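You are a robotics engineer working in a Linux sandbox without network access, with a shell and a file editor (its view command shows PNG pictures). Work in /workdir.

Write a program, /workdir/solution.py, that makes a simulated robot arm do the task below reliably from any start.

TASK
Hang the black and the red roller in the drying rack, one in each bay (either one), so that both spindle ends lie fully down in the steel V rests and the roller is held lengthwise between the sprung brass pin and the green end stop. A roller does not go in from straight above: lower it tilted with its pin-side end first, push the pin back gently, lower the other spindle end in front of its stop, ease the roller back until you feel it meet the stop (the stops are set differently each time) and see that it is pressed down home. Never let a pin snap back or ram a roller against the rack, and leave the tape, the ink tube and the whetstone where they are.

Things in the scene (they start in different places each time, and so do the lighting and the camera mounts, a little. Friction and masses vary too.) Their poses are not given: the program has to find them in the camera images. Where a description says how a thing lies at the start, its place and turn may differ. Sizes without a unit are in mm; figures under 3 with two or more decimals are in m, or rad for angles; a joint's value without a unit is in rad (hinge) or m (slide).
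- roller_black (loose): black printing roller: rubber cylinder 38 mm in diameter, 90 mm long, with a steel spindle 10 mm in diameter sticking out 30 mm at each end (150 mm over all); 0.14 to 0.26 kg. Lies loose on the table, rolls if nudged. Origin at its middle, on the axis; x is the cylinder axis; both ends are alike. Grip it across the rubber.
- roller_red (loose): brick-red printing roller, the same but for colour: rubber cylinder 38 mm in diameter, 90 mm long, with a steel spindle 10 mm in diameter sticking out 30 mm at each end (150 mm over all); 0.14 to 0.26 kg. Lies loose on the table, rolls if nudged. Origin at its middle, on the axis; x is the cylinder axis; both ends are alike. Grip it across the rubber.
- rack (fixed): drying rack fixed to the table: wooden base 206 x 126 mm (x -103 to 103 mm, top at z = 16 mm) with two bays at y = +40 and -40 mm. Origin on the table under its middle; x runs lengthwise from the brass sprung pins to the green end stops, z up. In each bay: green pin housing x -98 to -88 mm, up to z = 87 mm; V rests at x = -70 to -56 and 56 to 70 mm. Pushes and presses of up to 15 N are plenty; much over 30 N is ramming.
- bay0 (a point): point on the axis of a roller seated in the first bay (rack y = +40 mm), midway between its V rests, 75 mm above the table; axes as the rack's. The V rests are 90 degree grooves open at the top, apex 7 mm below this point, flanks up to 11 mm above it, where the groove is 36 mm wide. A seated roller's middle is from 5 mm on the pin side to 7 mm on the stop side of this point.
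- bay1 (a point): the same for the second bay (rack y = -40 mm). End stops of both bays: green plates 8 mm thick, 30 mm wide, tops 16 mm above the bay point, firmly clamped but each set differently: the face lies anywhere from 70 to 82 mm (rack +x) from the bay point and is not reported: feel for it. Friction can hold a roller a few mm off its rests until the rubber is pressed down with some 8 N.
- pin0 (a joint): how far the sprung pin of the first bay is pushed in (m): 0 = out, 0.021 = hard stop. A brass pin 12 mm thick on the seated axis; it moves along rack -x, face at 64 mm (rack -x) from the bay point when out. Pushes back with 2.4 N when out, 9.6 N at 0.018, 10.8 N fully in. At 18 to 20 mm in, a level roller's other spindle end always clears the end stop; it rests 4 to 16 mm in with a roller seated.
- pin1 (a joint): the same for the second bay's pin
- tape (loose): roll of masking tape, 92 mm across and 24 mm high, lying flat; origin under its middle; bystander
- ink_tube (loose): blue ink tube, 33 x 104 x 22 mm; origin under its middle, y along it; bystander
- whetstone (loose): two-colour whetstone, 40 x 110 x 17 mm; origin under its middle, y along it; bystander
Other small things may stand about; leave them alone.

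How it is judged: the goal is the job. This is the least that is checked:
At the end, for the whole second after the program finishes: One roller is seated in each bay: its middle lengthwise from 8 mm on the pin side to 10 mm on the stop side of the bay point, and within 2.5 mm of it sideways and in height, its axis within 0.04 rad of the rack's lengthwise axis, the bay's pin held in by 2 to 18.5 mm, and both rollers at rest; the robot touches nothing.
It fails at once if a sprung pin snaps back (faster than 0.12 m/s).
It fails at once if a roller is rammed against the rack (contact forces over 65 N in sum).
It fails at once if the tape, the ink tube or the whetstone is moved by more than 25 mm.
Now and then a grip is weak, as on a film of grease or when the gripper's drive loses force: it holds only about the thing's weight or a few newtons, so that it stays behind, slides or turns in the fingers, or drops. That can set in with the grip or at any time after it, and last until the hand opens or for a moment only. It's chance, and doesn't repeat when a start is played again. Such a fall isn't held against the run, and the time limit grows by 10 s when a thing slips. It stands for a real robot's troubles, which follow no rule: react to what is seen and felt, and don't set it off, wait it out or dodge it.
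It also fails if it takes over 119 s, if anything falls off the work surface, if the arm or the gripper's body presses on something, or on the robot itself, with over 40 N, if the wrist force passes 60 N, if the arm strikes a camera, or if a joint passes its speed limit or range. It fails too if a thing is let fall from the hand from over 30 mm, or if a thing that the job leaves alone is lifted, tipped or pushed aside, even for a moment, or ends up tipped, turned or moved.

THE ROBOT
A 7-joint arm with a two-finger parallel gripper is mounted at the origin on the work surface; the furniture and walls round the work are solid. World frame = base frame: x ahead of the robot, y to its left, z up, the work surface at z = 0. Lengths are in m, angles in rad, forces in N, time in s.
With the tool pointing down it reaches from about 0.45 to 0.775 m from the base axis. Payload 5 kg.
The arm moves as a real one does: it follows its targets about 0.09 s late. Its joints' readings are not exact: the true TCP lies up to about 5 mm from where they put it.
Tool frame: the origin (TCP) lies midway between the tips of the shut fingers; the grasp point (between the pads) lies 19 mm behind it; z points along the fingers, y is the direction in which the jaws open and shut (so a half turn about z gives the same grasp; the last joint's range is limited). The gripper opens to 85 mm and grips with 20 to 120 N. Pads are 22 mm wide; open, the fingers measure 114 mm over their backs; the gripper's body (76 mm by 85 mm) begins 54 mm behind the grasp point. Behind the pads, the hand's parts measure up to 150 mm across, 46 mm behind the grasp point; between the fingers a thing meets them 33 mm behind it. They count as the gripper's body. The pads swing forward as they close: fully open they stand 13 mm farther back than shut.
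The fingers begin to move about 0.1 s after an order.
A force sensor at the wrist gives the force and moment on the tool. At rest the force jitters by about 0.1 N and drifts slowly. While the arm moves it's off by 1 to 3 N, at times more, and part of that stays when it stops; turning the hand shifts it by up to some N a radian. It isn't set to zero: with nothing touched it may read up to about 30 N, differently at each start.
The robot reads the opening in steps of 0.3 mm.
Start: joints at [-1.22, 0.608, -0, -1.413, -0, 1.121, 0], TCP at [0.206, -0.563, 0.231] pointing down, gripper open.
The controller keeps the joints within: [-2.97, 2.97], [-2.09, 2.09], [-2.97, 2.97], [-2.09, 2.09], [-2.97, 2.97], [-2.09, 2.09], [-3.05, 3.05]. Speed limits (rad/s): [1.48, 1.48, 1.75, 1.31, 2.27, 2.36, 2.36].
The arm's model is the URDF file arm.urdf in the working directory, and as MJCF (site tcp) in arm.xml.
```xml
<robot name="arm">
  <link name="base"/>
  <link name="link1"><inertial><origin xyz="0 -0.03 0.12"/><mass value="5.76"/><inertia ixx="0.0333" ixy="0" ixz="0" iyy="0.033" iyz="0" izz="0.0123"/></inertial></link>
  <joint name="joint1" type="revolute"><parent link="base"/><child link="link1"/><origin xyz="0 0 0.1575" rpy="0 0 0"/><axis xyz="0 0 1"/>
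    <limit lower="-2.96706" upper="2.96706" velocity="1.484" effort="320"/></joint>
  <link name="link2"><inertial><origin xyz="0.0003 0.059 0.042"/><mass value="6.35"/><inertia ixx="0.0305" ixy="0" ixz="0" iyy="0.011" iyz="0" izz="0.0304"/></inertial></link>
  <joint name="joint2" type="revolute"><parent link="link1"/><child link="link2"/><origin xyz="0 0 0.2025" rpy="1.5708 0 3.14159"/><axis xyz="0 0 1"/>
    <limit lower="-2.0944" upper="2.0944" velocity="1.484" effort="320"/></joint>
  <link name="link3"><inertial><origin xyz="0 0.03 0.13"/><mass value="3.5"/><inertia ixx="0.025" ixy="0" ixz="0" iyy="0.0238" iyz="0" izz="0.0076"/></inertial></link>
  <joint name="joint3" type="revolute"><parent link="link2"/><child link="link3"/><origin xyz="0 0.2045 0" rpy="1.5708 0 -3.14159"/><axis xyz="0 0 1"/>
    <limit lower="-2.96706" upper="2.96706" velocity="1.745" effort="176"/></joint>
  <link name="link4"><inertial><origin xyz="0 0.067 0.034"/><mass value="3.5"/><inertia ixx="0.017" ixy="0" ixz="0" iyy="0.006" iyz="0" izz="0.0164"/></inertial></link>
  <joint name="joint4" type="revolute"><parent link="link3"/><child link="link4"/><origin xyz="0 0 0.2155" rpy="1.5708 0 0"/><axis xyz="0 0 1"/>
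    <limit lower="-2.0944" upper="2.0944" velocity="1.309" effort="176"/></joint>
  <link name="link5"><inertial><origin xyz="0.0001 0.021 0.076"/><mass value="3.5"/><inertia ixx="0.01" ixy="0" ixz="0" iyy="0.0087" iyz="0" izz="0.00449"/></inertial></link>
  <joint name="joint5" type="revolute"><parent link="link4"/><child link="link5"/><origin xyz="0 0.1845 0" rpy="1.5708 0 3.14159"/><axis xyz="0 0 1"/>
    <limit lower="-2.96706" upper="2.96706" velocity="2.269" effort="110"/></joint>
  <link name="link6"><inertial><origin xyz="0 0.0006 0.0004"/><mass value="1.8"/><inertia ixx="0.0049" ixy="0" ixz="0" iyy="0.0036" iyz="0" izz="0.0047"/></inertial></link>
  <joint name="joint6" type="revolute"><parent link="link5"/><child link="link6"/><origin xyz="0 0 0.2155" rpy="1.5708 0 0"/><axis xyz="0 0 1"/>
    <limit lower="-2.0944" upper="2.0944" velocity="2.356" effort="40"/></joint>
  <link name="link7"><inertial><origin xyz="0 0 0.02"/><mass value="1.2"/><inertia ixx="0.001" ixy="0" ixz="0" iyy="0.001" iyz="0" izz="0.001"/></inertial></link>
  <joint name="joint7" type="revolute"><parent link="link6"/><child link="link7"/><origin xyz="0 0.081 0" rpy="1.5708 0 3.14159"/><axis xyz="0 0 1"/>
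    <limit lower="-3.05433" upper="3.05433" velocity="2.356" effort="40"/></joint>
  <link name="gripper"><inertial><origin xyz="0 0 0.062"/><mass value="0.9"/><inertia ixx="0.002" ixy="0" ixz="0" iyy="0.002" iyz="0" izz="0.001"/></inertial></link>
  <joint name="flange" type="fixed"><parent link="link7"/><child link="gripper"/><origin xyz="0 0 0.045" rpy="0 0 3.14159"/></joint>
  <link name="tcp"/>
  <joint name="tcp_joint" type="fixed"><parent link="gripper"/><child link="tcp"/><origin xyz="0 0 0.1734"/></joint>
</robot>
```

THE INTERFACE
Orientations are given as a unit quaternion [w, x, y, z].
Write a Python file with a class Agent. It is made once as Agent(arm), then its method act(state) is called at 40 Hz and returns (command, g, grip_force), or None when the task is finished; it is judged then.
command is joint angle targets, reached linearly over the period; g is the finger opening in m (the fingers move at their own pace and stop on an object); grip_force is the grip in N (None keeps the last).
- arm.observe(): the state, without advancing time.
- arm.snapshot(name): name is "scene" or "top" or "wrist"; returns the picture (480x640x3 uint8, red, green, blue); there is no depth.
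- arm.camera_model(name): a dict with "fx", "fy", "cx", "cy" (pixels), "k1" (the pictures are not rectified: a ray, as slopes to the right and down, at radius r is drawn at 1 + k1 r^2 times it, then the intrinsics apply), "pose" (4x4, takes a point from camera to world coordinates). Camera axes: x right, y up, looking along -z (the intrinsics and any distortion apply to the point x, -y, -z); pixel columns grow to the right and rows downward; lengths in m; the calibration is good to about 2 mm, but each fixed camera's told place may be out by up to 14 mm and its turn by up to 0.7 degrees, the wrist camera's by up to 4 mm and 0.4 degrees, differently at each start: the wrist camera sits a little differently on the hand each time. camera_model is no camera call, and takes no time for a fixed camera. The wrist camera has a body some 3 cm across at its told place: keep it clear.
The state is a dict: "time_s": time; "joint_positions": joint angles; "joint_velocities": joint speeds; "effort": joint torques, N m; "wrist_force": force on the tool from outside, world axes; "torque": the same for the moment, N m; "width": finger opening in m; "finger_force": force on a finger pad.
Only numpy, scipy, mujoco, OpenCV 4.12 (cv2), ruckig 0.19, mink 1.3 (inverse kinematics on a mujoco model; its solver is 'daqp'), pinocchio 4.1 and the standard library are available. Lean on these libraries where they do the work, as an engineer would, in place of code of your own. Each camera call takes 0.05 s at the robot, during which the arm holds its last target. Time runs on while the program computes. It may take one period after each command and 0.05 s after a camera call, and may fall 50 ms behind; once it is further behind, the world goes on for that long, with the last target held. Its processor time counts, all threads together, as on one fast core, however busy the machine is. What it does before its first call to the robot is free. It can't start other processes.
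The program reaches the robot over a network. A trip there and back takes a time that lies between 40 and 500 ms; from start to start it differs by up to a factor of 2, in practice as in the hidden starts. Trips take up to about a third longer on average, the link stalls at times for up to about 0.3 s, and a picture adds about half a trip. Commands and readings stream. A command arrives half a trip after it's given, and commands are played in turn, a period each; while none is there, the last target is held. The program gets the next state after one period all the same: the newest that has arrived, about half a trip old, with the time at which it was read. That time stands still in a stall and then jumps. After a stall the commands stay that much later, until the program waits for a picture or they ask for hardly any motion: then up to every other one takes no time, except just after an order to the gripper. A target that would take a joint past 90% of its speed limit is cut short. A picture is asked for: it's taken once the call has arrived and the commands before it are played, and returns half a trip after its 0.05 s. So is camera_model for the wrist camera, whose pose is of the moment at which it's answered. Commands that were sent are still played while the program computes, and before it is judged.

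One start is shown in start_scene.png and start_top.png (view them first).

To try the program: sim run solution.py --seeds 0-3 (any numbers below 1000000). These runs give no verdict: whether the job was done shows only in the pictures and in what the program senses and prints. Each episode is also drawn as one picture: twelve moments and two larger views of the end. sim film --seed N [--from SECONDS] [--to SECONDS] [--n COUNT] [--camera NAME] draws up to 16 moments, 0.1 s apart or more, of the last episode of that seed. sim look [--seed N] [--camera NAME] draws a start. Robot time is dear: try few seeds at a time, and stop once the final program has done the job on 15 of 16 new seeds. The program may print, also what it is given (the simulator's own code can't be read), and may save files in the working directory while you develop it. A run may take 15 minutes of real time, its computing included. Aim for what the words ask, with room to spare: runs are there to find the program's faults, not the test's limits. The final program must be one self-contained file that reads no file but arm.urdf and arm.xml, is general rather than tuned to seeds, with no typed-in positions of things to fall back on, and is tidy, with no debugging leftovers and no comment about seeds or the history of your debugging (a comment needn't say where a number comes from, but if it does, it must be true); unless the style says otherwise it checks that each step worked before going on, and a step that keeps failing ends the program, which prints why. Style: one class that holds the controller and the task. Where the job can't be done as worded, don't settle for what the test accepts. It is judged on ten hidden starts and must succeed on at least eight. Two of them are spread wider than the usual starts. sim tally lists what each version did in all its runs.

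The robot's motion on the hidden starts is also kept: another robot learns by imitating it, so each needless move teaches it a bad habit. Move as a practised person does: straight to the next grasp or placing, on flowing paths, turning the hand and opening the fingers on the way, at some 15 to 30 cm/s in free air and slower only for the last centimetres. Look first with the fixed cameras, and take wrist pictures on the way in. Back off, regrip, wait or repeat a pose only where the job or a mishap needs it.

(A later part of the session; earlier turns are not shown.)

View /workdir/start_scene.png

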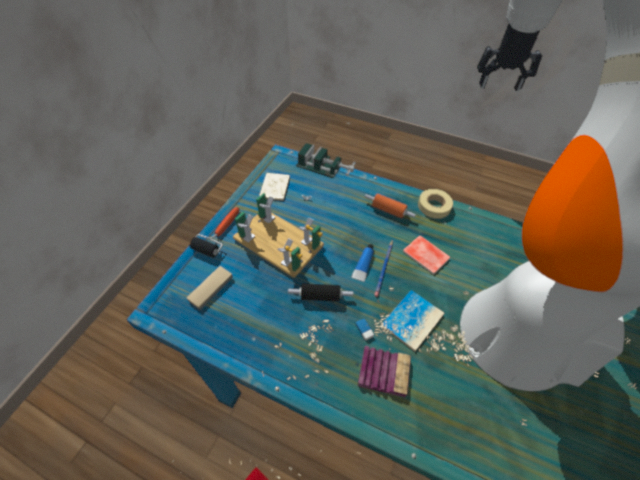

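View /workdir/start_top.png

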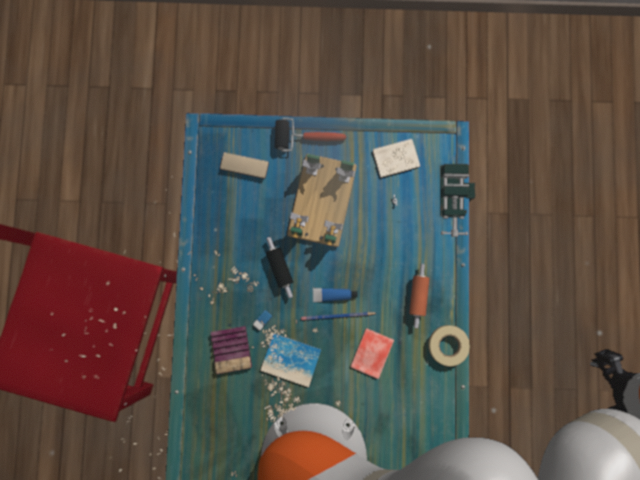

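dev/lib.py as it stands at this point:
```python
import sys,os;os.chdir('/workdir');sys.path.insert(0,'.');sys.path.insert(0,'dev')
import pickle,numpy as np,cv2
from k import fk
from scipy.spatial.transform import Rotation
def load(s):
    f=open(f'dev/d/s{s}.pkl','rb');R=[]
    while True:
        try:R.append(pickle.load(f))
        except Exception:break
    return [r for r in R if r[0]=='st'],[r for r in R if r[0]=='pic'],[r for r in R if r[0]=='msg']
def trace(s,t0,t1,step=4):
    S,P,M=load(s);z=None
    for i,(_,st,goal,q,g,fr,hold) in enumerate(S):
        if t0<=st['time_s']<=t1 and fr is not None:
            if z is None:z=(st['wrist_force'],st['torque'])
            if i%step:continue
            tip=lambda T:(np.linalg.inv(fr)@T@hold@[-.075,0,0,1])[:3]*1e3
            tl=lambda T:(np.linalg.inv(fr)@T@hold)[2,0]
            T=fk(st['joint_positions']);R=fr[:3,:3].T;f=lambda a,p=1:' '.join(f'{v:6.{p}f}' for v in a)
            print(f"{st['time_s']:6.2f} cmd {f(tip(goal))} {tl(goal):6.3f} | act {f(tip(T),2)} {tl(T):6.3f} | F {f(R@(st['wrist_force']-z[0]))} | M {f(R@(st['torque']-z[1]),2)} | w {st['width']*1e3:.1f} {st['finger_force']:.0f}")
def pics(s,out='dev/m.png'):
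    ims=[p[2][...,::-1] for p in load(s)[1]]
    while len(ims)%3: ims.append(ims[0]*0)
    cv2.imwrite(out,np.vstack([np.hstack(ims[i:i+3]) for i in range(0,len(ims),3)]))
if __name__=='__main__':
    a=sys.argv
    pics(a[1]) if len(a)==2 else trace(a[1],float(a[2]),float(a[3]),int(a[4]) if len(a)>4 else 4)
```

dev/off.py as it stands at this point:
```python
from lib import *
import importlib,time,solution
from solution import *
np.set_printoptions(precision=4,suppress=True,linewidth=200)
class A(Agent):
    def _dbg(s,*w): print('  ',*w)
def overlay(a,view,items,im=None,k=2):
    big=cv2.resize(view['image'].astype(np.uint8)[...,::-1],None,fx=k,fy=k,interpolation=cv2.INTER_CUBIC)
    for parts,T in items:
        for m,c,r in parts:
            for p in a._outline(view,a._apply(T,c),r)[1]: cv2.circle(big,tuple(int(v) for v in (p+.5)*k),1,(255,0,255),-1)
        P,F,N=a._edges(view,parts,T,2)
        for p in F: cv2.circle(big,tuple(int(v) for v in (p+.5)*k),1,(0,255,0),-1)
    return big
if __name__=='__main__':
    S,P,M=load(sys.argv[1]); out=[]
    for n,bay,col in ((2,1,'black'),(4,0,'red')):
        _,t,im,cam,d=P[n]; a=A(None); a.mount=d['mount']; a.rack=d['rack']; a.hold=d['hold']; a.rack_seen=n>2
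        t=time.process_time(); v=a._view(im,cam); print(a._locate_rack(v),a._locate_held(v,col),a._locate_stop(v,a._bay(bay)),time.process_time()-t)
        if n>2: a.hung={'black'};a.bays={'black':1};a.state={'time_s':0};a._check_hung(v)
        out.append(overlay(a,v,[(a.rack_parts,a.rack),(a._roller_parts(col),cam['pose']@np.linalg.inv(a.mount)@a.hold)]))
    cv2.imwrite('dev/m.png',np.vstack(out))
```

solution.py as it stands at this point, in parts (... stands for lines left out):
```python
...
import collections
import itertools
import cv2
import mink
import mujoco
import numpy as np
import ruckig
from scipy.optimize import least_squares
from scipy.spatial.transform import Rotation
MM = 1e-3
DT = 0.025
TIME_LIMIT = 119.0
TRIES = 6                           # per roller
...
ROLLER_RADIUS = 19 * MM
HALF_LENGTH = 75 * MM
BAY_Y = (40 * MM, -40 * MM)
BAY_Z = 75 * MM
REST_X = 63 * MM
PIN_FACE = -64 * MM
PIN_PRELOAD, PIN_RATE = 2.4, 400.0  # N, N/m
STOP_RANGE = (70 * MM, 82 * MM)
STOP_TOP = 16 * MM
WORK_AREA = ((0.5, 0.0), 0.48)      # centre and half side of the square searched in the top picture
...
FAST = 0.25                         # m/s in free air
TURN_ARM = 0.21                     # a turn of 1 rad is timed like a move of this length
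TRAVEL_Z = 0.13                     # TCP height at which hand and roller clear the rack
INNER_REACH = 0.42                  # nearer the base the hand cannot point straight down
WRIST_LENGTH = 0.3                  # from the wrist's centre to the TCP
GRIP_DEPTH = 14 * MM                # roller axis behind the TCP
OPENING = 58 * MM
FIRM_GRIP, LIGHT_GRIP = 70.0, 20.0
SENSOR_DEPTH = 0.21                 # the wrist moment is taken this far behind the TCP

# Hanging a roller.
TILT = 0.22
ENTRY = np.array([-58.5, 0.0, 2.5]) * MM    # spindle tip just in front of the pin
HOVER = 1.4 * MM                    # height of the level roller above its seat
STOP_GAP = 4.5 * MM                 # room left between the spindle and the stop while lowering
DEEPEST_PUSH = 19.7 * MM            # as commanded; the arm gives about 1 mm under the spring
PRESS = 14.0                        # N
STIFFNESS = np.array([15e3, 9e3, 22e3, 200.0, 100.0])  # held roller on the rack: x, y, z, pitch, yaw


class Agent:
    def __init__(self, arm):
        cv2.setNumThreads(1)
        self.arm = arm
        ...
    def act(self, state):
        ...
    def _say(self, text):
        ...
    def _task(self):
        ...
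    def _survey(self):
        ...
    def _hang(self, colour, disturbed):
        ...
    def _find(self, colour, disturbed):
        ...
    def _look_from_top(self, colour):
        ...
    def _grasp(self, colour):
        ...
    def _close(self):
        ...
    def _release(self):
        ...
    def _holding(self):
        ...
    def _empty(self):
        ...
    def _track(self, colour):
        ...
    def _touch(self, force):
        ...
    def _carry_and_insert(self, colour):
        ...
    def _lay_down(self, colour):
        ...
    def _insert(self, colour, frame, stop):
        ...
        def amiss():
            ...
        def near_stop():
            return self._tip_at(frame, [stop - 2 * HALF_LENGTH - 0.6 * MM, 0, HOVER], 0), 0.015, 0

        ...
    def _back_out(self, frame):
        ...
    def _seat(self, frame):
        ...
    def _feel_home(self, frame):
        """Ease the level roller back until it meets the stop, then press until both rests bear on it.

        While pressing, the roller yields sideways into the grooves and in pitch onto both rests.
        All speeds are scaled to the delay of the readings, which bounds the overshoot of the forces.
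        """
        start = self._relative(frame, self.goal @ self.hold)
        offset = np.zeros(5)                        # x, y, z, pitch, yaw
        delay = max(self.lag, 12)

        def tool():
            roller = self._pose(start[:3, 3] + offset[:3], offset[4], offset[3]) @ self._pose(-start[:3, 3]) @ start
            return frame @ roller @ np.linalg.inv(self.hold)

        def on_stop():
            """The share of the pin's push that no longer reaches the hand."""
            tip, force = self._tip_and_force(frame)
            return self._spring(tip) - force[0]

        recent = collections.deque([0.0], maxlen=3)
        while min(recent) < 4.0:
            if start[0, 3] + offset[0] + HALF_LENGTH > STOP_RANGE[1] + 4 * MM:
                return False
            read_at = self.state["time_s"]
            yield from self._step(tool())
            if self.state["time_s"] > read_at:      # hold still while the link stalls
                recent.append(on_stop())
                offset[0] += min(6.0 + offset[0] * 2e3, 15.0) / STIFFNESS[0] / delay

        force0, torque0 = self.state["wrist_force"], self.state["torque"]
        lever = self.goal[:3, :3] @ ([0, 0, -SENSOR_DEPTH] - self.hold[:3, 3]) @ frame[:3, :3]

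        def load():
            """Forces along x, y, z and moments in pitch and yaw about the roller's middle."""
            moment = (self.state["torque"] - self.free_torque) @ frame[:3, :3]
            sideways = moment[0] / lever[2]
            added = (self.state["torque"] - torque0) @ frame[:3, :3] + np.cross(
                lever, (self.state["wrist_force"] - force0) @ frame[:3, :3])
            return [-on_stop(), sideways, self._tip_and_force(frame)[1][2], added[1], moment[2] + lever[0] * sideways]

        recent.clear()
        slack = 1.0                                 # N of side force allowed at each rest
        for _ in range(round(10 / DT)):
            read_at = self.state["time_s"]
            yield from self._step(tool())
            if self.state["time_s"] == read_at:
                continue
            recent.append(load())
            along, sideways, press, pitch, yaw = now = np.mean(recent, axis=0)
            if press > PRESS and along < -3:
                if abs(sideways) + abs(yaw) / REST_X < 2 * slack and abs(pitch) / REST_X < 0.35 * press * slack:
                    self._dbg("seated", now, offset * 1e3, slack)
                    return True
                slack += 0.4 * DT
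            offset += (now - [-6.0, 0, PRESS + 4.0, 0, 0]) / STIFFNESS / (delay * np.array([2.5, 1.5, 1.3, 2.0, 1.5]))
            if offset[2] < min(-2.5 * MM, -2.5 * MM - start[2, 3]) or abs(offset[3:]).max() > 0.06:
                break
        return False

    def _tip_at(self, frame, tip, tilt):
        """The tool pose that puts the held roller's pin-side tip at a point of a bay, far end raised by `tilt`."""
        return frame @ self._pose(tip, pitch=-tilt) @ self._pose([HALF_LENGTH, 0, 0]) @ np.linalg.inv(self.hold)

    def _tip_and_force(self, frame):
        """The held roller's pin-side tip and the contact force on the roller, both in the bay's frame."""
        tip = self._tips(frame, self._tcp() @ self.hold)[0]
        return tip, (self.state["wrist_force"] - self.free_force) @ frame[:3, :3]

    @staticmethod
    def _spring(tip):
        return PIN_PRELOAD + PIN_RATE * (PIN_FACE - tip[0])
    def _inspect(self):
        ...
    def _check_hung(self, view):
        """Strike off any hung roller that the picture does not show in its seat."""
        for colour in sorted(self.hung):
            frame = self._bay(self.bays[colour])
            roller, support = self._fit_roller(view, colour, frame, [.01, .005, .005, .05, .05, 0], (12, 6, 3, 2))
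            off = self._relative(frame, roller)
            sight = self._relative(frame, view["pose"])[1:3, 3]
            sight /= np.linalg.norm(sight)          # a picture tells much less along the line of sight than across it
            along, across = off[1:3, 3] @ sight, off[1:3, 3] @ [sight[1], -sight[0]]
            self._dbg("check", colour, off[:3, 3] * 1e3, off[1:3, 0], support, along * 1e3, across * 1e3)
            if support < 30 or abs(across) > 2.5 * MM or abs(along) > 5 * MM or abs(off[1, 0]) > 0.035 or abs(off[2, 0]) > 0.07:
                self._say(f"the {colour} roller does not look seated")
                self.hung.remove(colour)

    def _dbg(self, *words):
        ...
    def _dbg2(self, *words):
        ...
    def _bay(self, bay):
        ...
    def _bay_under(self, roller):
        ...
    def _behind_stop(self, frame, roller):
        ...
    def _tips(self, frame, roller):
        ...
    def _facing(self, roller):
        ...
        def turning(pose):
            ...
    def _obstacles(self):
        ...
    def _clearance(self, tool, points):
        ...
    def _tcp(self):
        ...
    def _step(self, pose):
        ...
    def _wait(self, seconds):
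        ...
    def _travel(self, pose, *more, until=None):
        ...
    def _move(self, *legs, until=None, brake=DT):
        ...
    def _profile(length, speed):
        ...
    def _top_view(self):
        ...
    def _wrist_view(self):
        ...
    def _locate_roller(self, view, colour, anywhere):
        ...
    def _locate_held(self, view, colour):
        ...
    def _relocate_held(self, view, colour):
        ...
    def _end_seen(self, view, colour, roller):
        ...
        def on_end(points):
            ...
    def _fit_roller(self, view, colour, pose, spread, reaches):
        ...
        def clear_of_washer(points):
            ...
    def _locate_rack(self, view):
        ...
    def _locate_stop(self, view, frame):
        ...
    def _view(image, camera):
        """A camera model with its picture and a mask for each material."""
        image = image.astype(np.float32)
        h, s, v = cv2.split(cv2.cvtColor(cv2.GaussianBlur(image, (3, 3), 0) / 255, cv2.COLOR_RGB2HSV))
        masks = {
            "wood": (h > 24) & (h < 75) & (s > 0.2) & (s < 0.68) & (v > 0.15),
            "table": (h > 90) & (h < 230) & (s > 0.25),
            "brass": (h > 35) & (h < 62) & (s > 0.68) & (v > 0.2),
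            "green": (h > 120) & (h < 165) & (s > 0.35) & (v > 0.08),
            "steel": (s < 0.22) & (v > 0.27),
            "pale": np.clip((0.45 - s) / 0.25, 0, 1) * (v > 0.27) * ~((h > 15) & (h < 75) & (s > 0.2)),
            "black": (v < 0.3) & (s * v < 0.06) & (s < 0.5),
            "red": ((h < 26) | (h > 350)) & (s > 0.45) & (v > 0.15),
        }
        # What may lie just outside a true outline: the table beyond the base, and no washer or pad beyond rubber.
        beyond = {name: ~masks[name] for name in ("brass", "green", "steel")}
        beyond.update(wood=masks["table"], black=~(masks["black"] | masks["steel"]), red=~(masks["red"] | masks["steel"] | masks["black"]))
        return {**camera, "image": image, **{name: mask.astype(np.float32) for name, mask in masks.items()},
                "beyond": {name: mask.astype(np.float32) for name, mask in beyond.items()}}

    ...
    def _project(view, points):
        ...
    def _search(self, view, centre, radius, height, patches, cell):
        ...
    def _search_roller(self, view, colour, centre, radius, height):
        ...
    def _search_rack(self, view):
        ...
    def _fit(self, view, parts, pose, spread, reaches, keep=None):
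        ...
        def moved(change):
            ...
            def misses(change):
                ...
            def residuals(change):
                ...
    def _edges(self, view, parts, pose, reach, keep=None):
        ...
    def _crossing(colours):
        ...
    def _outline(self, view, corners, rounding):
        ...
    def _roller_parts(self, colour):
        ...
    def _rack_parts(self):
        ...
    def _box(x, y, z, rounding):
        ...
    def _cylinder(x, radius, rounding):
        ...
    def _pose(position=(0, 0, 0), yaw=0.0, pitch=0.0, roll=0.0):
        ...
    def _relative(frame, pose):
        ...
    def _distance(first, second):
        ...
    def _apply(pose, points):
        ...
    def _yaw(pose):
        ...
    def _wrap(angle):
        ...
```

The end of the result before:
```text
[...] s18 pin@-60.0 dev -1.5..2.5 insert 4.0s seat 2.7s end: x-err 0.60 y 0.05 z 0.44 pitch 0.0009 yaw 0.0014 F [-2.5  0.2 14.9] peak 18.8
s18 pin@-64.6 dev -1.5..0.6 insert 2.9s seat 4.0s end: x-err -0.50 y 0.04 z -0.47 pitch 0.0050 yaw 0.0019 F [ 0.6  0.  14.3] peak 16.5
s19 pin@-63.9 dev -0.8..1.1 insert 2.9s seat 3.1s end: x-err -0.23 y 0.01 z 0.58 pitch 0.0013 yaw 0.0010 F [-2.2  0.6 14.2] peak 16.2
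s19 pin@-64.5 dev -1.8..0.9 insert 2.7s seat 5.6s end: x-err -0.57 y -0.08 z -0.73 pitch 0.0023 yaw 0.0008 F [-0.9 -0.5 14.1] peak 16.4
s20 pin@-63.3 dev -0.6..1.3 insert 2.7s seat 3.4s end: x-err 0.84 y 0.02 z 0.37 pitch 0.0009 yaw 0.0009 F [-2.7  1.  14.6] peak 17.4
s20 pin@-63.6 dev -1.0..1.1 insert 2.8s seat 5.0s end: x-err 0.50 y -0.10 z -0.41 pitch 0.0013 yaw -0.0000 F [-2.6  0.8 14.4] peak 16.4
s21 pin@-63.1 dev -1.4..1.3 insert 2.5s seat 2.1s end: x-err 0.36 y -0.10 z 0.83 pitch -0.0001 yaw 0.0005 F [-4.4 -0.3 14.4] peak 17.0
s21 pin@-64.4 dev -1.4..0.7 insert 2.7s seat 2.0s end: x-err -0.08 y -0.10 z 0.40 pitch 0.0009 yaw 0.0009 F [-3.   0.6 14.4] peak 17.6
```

```bash
cd /workdir; grep "s: stop" dev/last.txt | cut -c1-120; python3 dev/lib.py 14 24.3 31.6 8;echo; python3 dev/lib.py 19 22.9 31.8 8 | awk 'NR==1||$1>26'; echo; python3 dev/lib.py 18 22.3 29.4 8| awk 'NR==1||$1>25'
```

```text
      7.1 s: stop 71.7692 16 [(71.8, 16), (71.8, 16), (77.7, 9), (77.7, 9), (82.0, 0)]
     22.8 s: stop 75.8854 7 [(70.0, 0), (73.0, 0), (75.9, 7), (79.0, 0), (82.0, 0)]
      6.9 s: stop 74.115 16 [(70.0, 0), (74.1, 16), (74.1, 16), (81.2, 7), (81.2, 7)]
     20.6 s: stop 79.2569 17 [(70.0, 0), (73.0, 0), (79.3, 16), (79.3, 16), (79.3, 17)]
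      7.5 s: stop 79.192 26 [(70.0, 0), (73.0, 0), (79.2, 26), (79.2, 24), (79.2, 26)]
     19.7 s: stop 74.3704 17 [(70.0, 0), (74.4, 17), (74.4, 17), (80.9, 11), (81.0, 11)]
      7.2 s: stop 74.4833 23 [(70.0, 0), (74.5, 22), (74.5, 23), (79.0, 0), (82.0, 0)]
     21.9 s: stop 79.7196 23 [(70.0, 0), (73.0, 0), (74.7, 5), (79.7, 23), (79.7, 23)]
      6.5 s: stop 74.2783 26 [(70.0, 0), (74.3, 26), (74.3, 26), (79.0, 0), (82.0, 0)]
     20.6 s: stop 71.7845 30 [(71.8, 30), (71.8, 30), (76.0, 0), (79.0, 0), (82.0, 0)]
      7.5 s: stop 75.2058 22 [(70.0, 0), (75.2, 22), (75.2, 22), (75.2, 22), (82.0, 0)]
     21.4 s: stop 76.298 19 [(72.2, 6), (72.4, 9), (76.3, 19), (76.3, 19), (82.0, 0)]
      7.1 s: stop 75.5454 27 [(70.0, 0), (75.5, 27), (75.6, 26), (75.9, 7), (82.0, 0)]
     21.7 s: stop 77.0498 19 [(70.0, 0), (73.1, 7), (77.0, 19), (77.8, 14), (82.0, 0)]
      7.4 s: stop 79.1623 24 [(70.0, 0), (74.3, 4), (74.5, 5), (79.2, 23), (79.2, 24)]
     18.9 s: stop 75.399 22 [(72.1, 6), (75.4, 20), (75.4, 20), (75.4, 22), (82.0, 0)]
 24.43 cmd  -60.8    0.0    2.5  0.218 | act -58.42   0.03   5.53  0.218 | F    1.0    0.2   -0.4 | M  -0.01   0.03  -0.00 | w 36.0 70
 24.62 cmd  -65.1    0.0    2.5  0.218 | act -58.71   0.04   2.46  0.218 | F    1.0    0.0   -0.2 | M  -0.01  -0.00  -0.00 | w 36.0 70
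 24.82 cmd  -69.4    0.0    2.5  0.218 | act -61.00   0.05   2.41  0.218 | F    0.8   -0.1   -0.2 | M  -0.01   0.01  -0.00 | w 36.0 70
 25.02 cmd  -73.7    0.0    2.5  0.218 | act -65.09   0.01   2.50  0.219 | F    4.5    1.1   -0.2 | M   0.05  -0.65  -0.02 | w 36.0 70
 25.23 cmd  -78.0    0.0    2.5  0.218 | act -68.74  -0.01   2.55  0.219 | F    5.5    0.7   -0.4 | M   0.08  -0.96  -0.02 | w 36.0 70
 25.40 cmd  -82.1    0.0    2.5  0.218 | act -72.36   0.00   2.58  0.219 | F    6.6    0.4   -0.9 | M   0.11  -1.24  -0.01 | w 36.0 70
 25.61 cmd  -83.0    0.0    2.5  0.218 | act -76.69  -0.01   2.61  0.220 | F    8.5    1.2   -0.1 | M   0.17  -1.60  -0.04 | w 36.0 70
 25.82 cmd  -83.2    0.0    2.4  0.203 | act -80.91  -0.01   2.68  0.220 | F    8.9    1.7    0.7 | M   0.22  -1.94  -0.04 | w 36.0 70
 26.00 cmd  -83.5    0.0    2.2  0.166 | act -82.08  -0.04   2.70  0.220 | F   10.5    1.6    0.6 | M   0.22  -2.03  -0.04 | w 36.0 70
 26.22 cmd  -83.7    0.0    2.1  0.129 | act -82.28  -0.01   2.64  0.207 | F   11.3    1.7    0.9 | M   0.22  -2.06  -0.06 | w 36.0 70
 26.42 cmd  -83.9    0.0    1.9  0.091 | act -82.54  -0.04   2.45  0.171 | F   11.2    1.0    1.2 | M   0.09  -2.11  -0.04 | w 36.0 70
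 26.61 cmd  -83.9    0.0    1.7  0.053 | act -82.74  -0.07   2.26  0.136 | F   11.8    1.4    2.2 | M   0.00  -2.15  -0.02 | w 36.0 70
 26.81 cmd  -83.8    0.0    1.5  0.016 | act -82.87  -0.07   2.05  0.098 | F   10.2   -0.2    1.6 | M  -0.09  -2.16   0.01 | w 36.0 70
 27.02 cmd  -83.6    0.0    1.4  0.000 | act -82.92  -0.12   1.83  0.059 | F   10.2   -1.0    2.2 | M  -0.17  -2.14   0.04 | w 36.0 70
 27.22 cmd  -81.7    0.0    1.4 -0.000 | act -82.84  -0.13   1.62  0.021 | F   10.8   -0.9    2.3 | M  -0.26  -2.08   0.08 | w 36.0 70
 27.42 cmd  -80.6    0.0    1.4 -0.000 | act -82.67  -0.13   1.48  0.003 | F   10.8   -0.8    2.4 | M  -0.30  -2.05   0.09 | w 36.0 70
 27.62 cmd  -80.5    0.0    1.4 -0.000 | act -81.06  -0.13   1.51  0.002 | F   10.3   -0.8    2.5 | M  -0.30  -1.92   0.10 | w 36.0 70
 27.80 cmd  -80.3    0.0    1.4 -0.000 | act -79.97  -0.17   1.53  0.002 | F    7.0   -1.1    4.0 | M  -0.31  -1.47   0.11 | w 36.0 70
 28.02 cmd  -80.1    0.0    1.4 -0.000 | act -79.90  -0.13   1.54  0.001 | F    5.3   -1.3    5.3 | M  -0.30  -1.11   0.13 | w 36.0 70
 28.21 cmd  -80.1   -0.1    1.2  0.000 | act -79.86  -0.13   1.54  0.001 | F    3.8   -1.1    5.7 | M  -0.30  -0.83   0.09 | w 36.0 71
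 28.39 cmd  -80.1   -0.1    1.1  0.000 | act -79.84  -0.13   1.51  0.001 | F    2.7   -0.9    5.5 | M  -0.26  -0.64   0.04 | w 36.0 71
 28.61 cmd  -80.1   -0.2    0.9  0.000 | act -79.78  -0.17   1.38  0.001 | F    2.7   -0.7    6.6 | M  -0.19  -0.64   0.02 | w 36.0 71
 28.82 cmd  -80.1   -0.2    0.7  0.000 | act -79.81  -0.23   1.20  0.001 | F    2.5   -0.7    7.4 | M  -0.17  -0.60  -0.02 | w 36.0 71
 28.98 cmd  -80.2   -0.2    0.6  0.000 | act -79.79  -0.19   1.08  0.001 | F    2.6   -0.4    7.2 | M  -0.13  -0.63  -0.04 | w 36.0 71
 29.23 cmd  -80.2   -0.2    0.4  0.000 | act -79.82  -0.23   0.87  0.001 | F    2.5   -0.4    7.7 | M  -0.05  -0.65  -0.00 | w 36.0 71
 29.38 cmd  -80.2   -0.2    0.3  0.000 | act -79.81  -0.22   0.77  0.001 | F    2.4    0.0    7.7 | M  -0.02  -0.61   0.01 | w 36.0 71
 29.60 cmd  -80.2   -0.2    0.2  0.000 | act -79.80  -0.23   0.62  0.001 | F    2.6    0.1    8.4 | M   0.00  -0.64   0.01 | w 36.0 71
 29.82 cmd  -80.2   -0.2    0.0  0.001 | act -79.83  -0.24   0.45  0.001 | F    2.8    0.3    8.1 | M   0.00  -0.69   0.01 | w 36.0 71
 30.01 cmd  -80.2   -0.2   -0.1  0.001 | act -79.80  -0.22   0.35  0.001 | F    2.8    0.1    8.3 | M   0.01  -0.68   0.02 | w 36.0 71
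 30.23 cmd  -80.2   -0.2   -0.3  0.001 | act -79.81  -0.22   0.21  0.002 | F    2.8    0.1    7.8 | M   0.01  -0.73   0.02 | w 36.0 71
 30.42 cmd  -80.2   -0.2   -0.4  0.001 | act -79.82  -0.22   0.07  0.002 | F    2.7    0.2    8.4 | M   0.01  -0.75   0.02 | w 36.0 71
 30.59 cmd  -80.3   -0.2   -0.6  0.001 | act -79.82  -0.20  -0.05  0.002 | F    2.9    0.1    8.4 | M   0.00  -0.74   0.02 | w 36.0 71
 30.82 cmd  -80.3   -0.2   -0.7  0.001 | act -79.83  -0.24  -0.22  0.002 | F    2.7    0.2    9.6 | M   0.03  -0.70   0.01 | w 36.0 71
 31.02 cmd  -80.3   -0.2   -0.8  0.001 | act -79.84  -0.23  -0.32  0.002 | F    2.2    0.5   12.3 | M   0.07  -0.58   0.00 | w 36.0 71
 31.23 cmd  -80.3   -0.2   -0.8  0.001 | act -79.80  -0.20  -0.41  0.002 | F    1.5    0.9   15.1 | M   0.10  -0.46  -0.02 | w 36.0 71
 31.43 cmd  -80.3   -0.2   -0.4  0.001 | act -79.80  -0.22  -0.44  0.002 | F    1.2    0.8   16.8 | M   0.13  -0.38  -0.01 | w 36.0 72

 22.98 cmd  -58.7    0.0    2.5  0.218 | act -57.38  -0.03  16.70  0.218 | F   -0.1    1.0    1.2 | M  -0.01   0.00  -0.00 | w 36.0 70
 26.18 cmd  -74.2    0.0    1.4 -0.000 | act -75.42  -0.17   1.44  0.001 | F    6.5   -2.3    2.0 | M  -0.48  -1.50   0.16 | w 36.0 70
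 26.39 cmd  -74.0    0.0    1.4 -0.000 | act -74.26  -0.16   1.47  0.000 | F    0.3   -2.3    4.9 | M  -0.42  -0.28   0.09 | w 36.0 70
 26.57 cmd  -74.0   -0.1    1.2  0.000 | act -74.22  -0.17   1.45 -0.000 | F   -1.3   -2.1    5.0 | M  -0.37   0.03   0.06 | w 36.0 71
 26.77 cmd  -74.0   -0.2    1.1  0.000 | act -74.20  -0.15   1.44 -0.001 | F   -2.4   -1.9    5.7 | M  -0.35   0.27   0.05 | w 36.0 71
 26.99 cmd  -74.1   -0.2    0.9  0.000 | act -74.15  -0.17   1.31 -0.000 | F   -2.5   -1.2    6.5 | M  -0.19   0.24   0.01 | w 36.0 71
 27.18 cmd  -74.1   -0.2    0.8  0.000 | act -74.16  -0.18   1.17 -0.000 | F   -2.5   -0.8    7.2 | M  -0.08   0.20  -0.03 | w 36.0 71
 27.38 cmd  -74.1   -0.2    0.6  0.000 | act -74.12  -0.20   1.05 -0.000 | F   -2.4   -0.2    7.4 | M  -0.01   0.17  -0.04 | w 36.0 71
 27.57 cmd  -74.1   -0.2    0.5  0.000 | act -74.13  -0.20   0.93 -0.000 | F   -2.1   -0.2    7.9 | M   0.01   0.15  -0.04 | w 36.0 71
 27.77 cmd  -74.2   -0.2    0.4  0.000 | act -74.17  -0.18   0.78 -0.000 | F   -2.2   -0.1    8.0 | M   0.01   0.13  -0.03 | w 36.0 71
 27.98 cmd  -74.2   -0.2    0.3  0.000 | act -74.17  -0.20   0.64  0.000 | F   -2.2    0.1    9.0 | M   0.02   0.09  -0.03 | w 36.0 71
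 28.19 cmd  -74.2   -0.2    0.1  0.000 | act -74.18  -0.20   0.53  0.000 | F   -2.2    0.0    8.9 | M   0.04   0.03  -0.02 | w 36.0 71
 28.38 cmd  -74.2   -0.2    0.0  0.001 | act -74.21  -0.17   0.44  0.000 | F   -2.2   -0.1    9.3 | M   0.05   0.03  -0.00 | w 36.0 71
 28.56 cmd  -74.3   -0.2   -0.1  0.001 | act -74.18  -0.17   0.33  0.001 | F   -2.1    0.1    9.4 | M   0.07   0.01   0.00 | w 36.0 71
 28.79 cmd  -74.3   -0.2   -0.2  0.001 | act -74.19  -0.16   0.22  0.001 | F   -2.3    0.1   10.5 | M   0.10   0.03   0.01 | w 36.0 71
 28.99 cmd  -74.3   -0.2   -0.3  0.001 | act -74.20  -0.15   0.12  0.001 | F   -1.9    0.2   10.1 | M   0.10   0.00  -0.01 | w 36.0 71
 29.18 cmd  -74.4   -0.2   -0.4  0.001 | act -74.20  -0.13   0.00  0.001 | F   -1.7    0.1   10.3 | M   0.08  -0.00  -0.03 | w 36.0 71
 29.37 cmd  -74.4   -0.2   -0.5  0.001 | act -74.22  -0.14  -0.10  0.001 | F   -1.5    0.1   10.7 | M   0.08  -0.04  -0.04 | w 36.0 71
 29.57 cmd  -74.4   -0.2   -0.6  0.002 | act -74.24  -0.14  -0.21  0.002 | F   -1.3    0.1   11.4 | M   0.05  -0.04  -0.04 | w 36.0 71
 29.74 cmd  -74.4   -0.2   -0.7  0.002 | act -74.20  -0.12  -0.26  0.002 | F   -1.1   -0.0   11.6 | M   0.03  -0.06  -0.03 | w 36.0 71
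 29.99 cmd  -74.4   -0.2   -0.8  0.002 | act -74.25  -0.08  -0.40  0.002 | F   -0.9   -0.1   11.4 | M   0.04  -0.11  -0.01 | w 36.0 71
 30.19 cmd  -74.4   -0.2   -0.9  0.002 | act -74.26  -0.10  -0.48  0.002 | F   -0.5   -0.0   11.3 | M   0.04  -0.12  -0.02 | w 36.0 71
 30.37 cmd  -74.5   -0.2   -1.0  0.002 | act -74.24  -0.14  -0.54  0.002 | F   -0.5   -0.0   11.6 | M   0.03  -0.13  -0.01 | w 36.0 71
 30.58 cmd  -74.5   -0.2   -1.0  0.002 | act -74.22  -0.12  -0.62  0.002 | F   -0.7   -0.2   12.5 | M   0.00  -0.10  -0.01 | w 36.0 71
 30.77 cmd  -74.5   -0.2   -1.1  0.002 | act -74.23  -0.13  -0.68  0.002 | F   -0.4   -0.2   11.7 | M   0.03  -0.12  -0.01 | w 36.0 71
 30.99 cmd  -74.5   -0.2   -1.2  0.002 | act -74.24  -0.11  -0.76  0.002 | F   -0.6   -0.3   12.9 | M   0.02  -0.10  -0.00 | w 36.0 71
 31.18 cmd  -74.5   -0.2   -1.3  0.002 | act -74.25  -0.10  -0.85  0.002 | F   -0.4   -0.1   12.4 | M   0.03  -0.14  -0.01 | w 36.0 71
 31.38 cmd  -74.5   -0.2   -1.3  0.002 | act -74.25  -0.12  -0.88  0.002 | F   -0.6   -0.3   13.5 | M   0.03  -0.08  -0.01 | w 36.0 71
 31.57 cmd  -74.5   -0.2   -1.3  0.002 | act -74.24  -0.10  -0.93  0.002 | F   -0.9   -0.3   15.1 | M  -0.01   0.00  -0.02 | w 36.0 71
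 31.78 cmd  -74.5   -0.2    0.6  0.002 | act -74.25  -0.12  -0.96  0.002 | F   -1.2   -0.3   16.2 | M  -0.01   0.05  -0.03 | w 36.0 71

 22.38 cmd  -65.1    0.0    2.5  0.218 | act -59.22  -0.03   2.43  0.218 | F   -0.4    0.5    0.1 | M   0.01  -0.00  -0.01 | w 35.4 72
 25.18 cmd  -78.8    0.0    1.4  0.000 | act -80.59  -0.10   1.55  0.002 | F    7.3   -2.1    5.8 | M  -0.36  -1.72   0.31 | w 35.4 73
 25.38 cmd  -78.6    0.0    1.4  0.000 | act -78.73  -0.11   1.53  0.001 | F    1.5   -1.1    6.5 | M  -0.21  -0.66   0.17 | w 35.4 73
 25.58 cmd  -78.6   -0.1    1.2  0.000 | act -78.63  -0.05   1.53  0.000 | F   -1.0   -1.0    7.8 | M  -0.20  -0.16   0.14 | w 35.4 73
 25.78 cmd  -78.7   -0.2    1.0 -0.000 | act -78.56  -0.06   1.45  0.000 | F   -1.8   -0.3    9.4 | M  -0.08   0.02   0.11 | w 35.4 73
 25.99 cmd  -78.7   -0.2    0.9 -0.000 | act -78.58  -0.13   1.27  0.000 | F   -1.5    0.2   10.0 | M   0.05  -0.04   0.06 | w 35.4 73
 26.18 cmd  -78.8   -0.2    0.7  0.000 | act -78.59  -0.15   1.12  0.000 | F   -1.5    0.4   10.1 | M   0.11  -0.11   0.03 | w 35.4 73
 26.38 cmd  -78.9   -0.2    0.5  0.000 | act -78.61  -0.18   0.96  0.000 | F   -1.2    0.3   10.8 | M   0.10  -0.17   0.02 | w 35.4 73
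 26.58 cmd  -78.9   -0.2    0.4  0.000 | act -78.62  -0.16   0.80  0.001 | F   -1.3    0.2   11.0 | M   0.10  -0.24   0.03 | w 35.4 73
 26.78 cmd  -79.0   -0.2    0.2  0.001 | act -78.64  -0.15   0.65  0.001 | F   -1.1    0.3   11.0 | M   0.14  -0.29   0.05 | w 35.4 73
 26.98 cmd  -79.0   -0.2    0.1  0.001 | act -78.66  -0.14   0.49  0.001 | F   -0.9    0.7   11.2 | M   0.16  -0.38   0.03 | w 35.4 73
 27.16 cmd  -79.0   -0.2   -0.1  0.001 | act -78.64  -0.12   0.37  0.001 | F   -0.7    0.6   11.2 | M   0.15  -0.45   0.03 | w 35.4 73
 27.38 cmd  -79.1   -0.2   -0.3  0.001 | act -78.67  -0.13   0.21  0.002 | F   -0.4    0.4   11.5 | M   0.10  -0.49   0.03 | w 35.4 74
 27.59 cmd  -79.1   -0.2   -0.4  0.002 | act -78.67  -0.15   0.05  0.002 | F   -0.1    0.2   12.0 | M   0.05  -0.54   0.01 | w 35.4 74
 27.79 cmd  -79.1   -0.2   -0.6  0.002 | act -78.70  -0.09  -0.08  0.003 | F    0.0   -0.1   12.1 | M   0.04  -0.59  -0.00 | w 35.4 74
 27.98 cmd  -79.2   -0.2   -0.7  0.002 | act -78.71  -0.10  -0.22  0.003 | F    0.3    0.2   12.4 | M   0.05  -0.61   0.00 | w 35.4 74
 28.18 cmd  -79.2   -0.2   -0.8  0.003 | act -78.70  -0.11  -0.36  0.003 | F    0.3    0.2   12.7 | M   0.06  -0.67   0.02 | w 35.4 74
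 28.37 cmd  -79.2   -0.2   -1.0  0.003 | act -78.69  -0.11  -0.46  0.004 | F    0.4    0.2   13.0 | M   0.06  -0.70   0.02 | w 35.4 74
 28.58 cmd  -79.3   -0.2   -1.1  0.003 | act -78.70  -0.13  -0.60  0.004 | F    0.6    0.2   12.7 | M   0.07  -0.75   0.01 | w 35.4 74
 28.77 cmd  -79.3   -0.2   -1.2  0.004 | act -78.71  -0.13  -0.73  0.005 | F    0.6   -0.1   13.3 | M   0.06  -0.76   0.00 | w 35.4 74
 28.99 cmd  -79.3   -0.2   -1.3  0.004 | act -78.71  -0.10  -0.85  0.005 | F    0.4   -0.0   14.3 | M   0.05  -0.75   0.02 | w 35.4 74
 29.18 cmd  -79.3   -0.2   -1.3  0.004 | act -78.72  -0.10  -0.93  0.005 | F   -0.0   -0.2   16.3 | M   0.04  -0.66   0.01 | w 35.4 74
 29.38 cmd  -79.3   -0.3    9.4  0.004 | act -79.26  -0.17  -1.29  0.004 | F   -0.4   -0.1    2.7 | M   0.07  -0.32   0.01 | w 48.6 0
```

```bash
cd /workdir; python3 - <<'E'
import sys;sys.path.insert(0,'/workdir/dev')
from off import *
rows=[]
for s,t0 in ((14,22.8),(14,7.1),(15,20.6),(16,19.7)):
    S,P,M=load(s); _,t,im,cam,d=min(P,key=lambda p:abs(p[1]-t0)); a=A(None); v=a._view(im,cam)
    x0=330 if t0>10 else 90; sl=np.s_[10:130,x0:x0+160]
    m=np.dstack([v['table'],v['green'],v['steel']])*255
    rows.append(cv2.resize(np.vstack([im[sl][...,::-1],m[sl].astype(np.uint8)]),None,fx=3,fy=3,interpolation=cv2.INTER_NEAREST))
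cv2.imwrite('dev/m.png',np.hstack(rows))
E
```

View /workdir/dev/m.png

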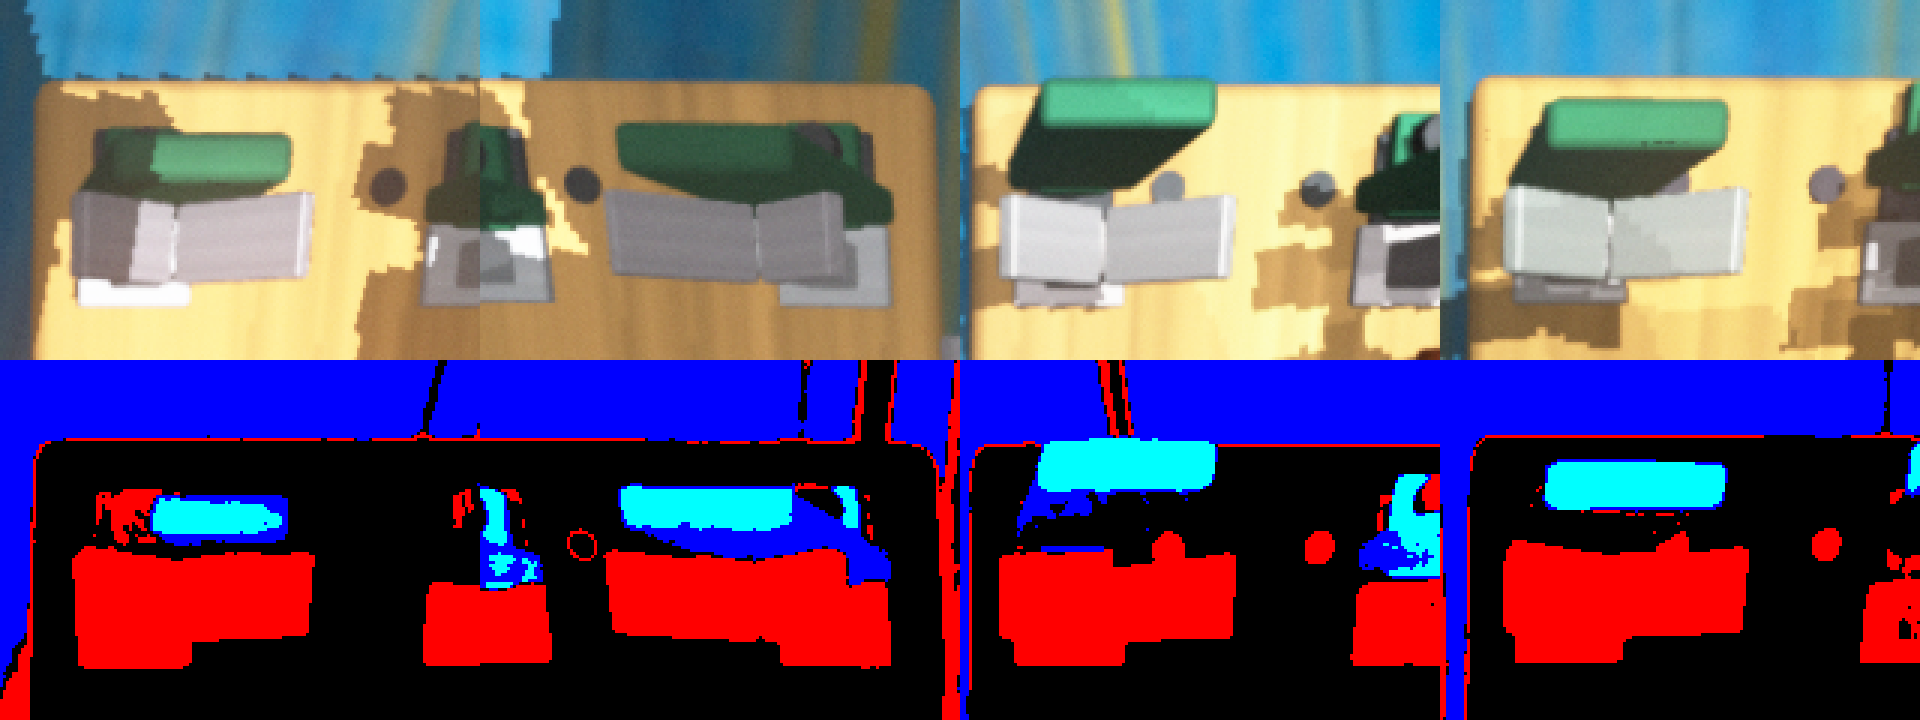

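```bash
cd /workdir; python3 - <<'E'
s=open('solution.py').read()
def rep(a,b):
    global s
    assert s.count(a)==1,(s.count(a),a); s=s.replace(a,b)
rep('"green": (h > 120) & (h < 165) & (s > 0.35) & (v > 0.08)','"green": (h > 70) & (h < 168) & (s > 0.2) & (v > 0.06)')
a=s.index("        recent.clear()\n        slack");b=s.index("    def _tip_at")
s=s[:a]+'''        recent.clear()
        descent = []                                # (height, press) so far
        slack = 1.0                                 # widens the tolerances if the load is slow to even out
        for _ in range(round(10 / DT)):
            read_at = self.state["time_s"]
            yield from self._step(tool())
            if self.state["time_s"] == read_at:
                continue
            recent.append(load())
            along, sideways, press, pitch, yaw = now = np.mean(recent, axis=0)
            height = self._relative(frame, self._tcp() @ self.hold)[2, 3]
            descent.append((height, press))
            # Friction at the pin and the stop resists evenly; only the rests make the force climb steeply.
            sliding = next((force for z, force in reversed(descent) if z > height + 0.35 * MM), descent[0][1])
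            needed = np.clip(sliding + 3.5, *PRESS)
            if press > needed and along < -3:
                if abs(sideways) + abs(yaw) / REST_X < 2 * slack and abs(pitch) / REST_X < 0.35 * press * slack:
                    self._dbg("seated", now, offset * 1e3, slack, sliding)
                    return True
                slack += 0.4 * DT
            offset += (now - [-5.5, 0, needed + 5.0, 0, 0]) / STIFFNESS / (delay * np.array([2.0, 1.5, 1.3, 2.0, 1.5]))
            if offset[2] < min(-2.5 * MM, -2.8 * MM - start[2, 3]) or abs(offset[3:]).max() > 0.06:
                break
        return False

'''+s[b:]
rep("PRESS = 14.0                        # N","PRESS = (12.0, 18.0)                # N, least and most that counts as pressed home")
rep("[15e3, 9e3, 22e3,","[15e3, 9e3, 17e3,")
rep("HOVER = 1.4","HOVER = 1.2")
rep("2 * HALF_LENGTH - 0.6 * MM","2 * HALF_LENGTH - 0.4 * MM")
rep("abs(across) > 2.5 * MM","abs(across) > 3 * MM")
open('solution.py','w').write(s)
E
cat > dev/t4.py <<'E'
from off import *
class B(Agent):
    def _dbg(s,*w): s.w=w
for s in sys.argv[1:]:
    S,P,M=load(s)
    for _,t,im,cam,d in P:
        ms=[m[2] for m in M if abs(m[1]-t)<1e-6]
        old=[m for m in ms if m.startswith('stop')]
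        if old:
            a=B(None); a.rack=d['rack']; v=a._view(im,cam); a._locate_rack(v); n=a.w[3]; bay=0 if (np.linalg.inv(a.rack)@cam['pose'])[1,3]>0 else 1
            a._locate_stop(v,a._bay(bay)); print(s,bay,'rack',n,'old',old[0].split()[1:3],f'new {a.w[1]:.1f} {a.w[2]} rival',max([k for f,k in a.w[3] if abs(f-a.w[1])>1.5]+[0]))
E
python3 dev/t4.py $(seq 0 21) | column -c 200
```

```text
bash: column: command not found
Exception ignored on flushing sys.stdout:
BrokenPipeError: [Errno 32] Broken pipe
```

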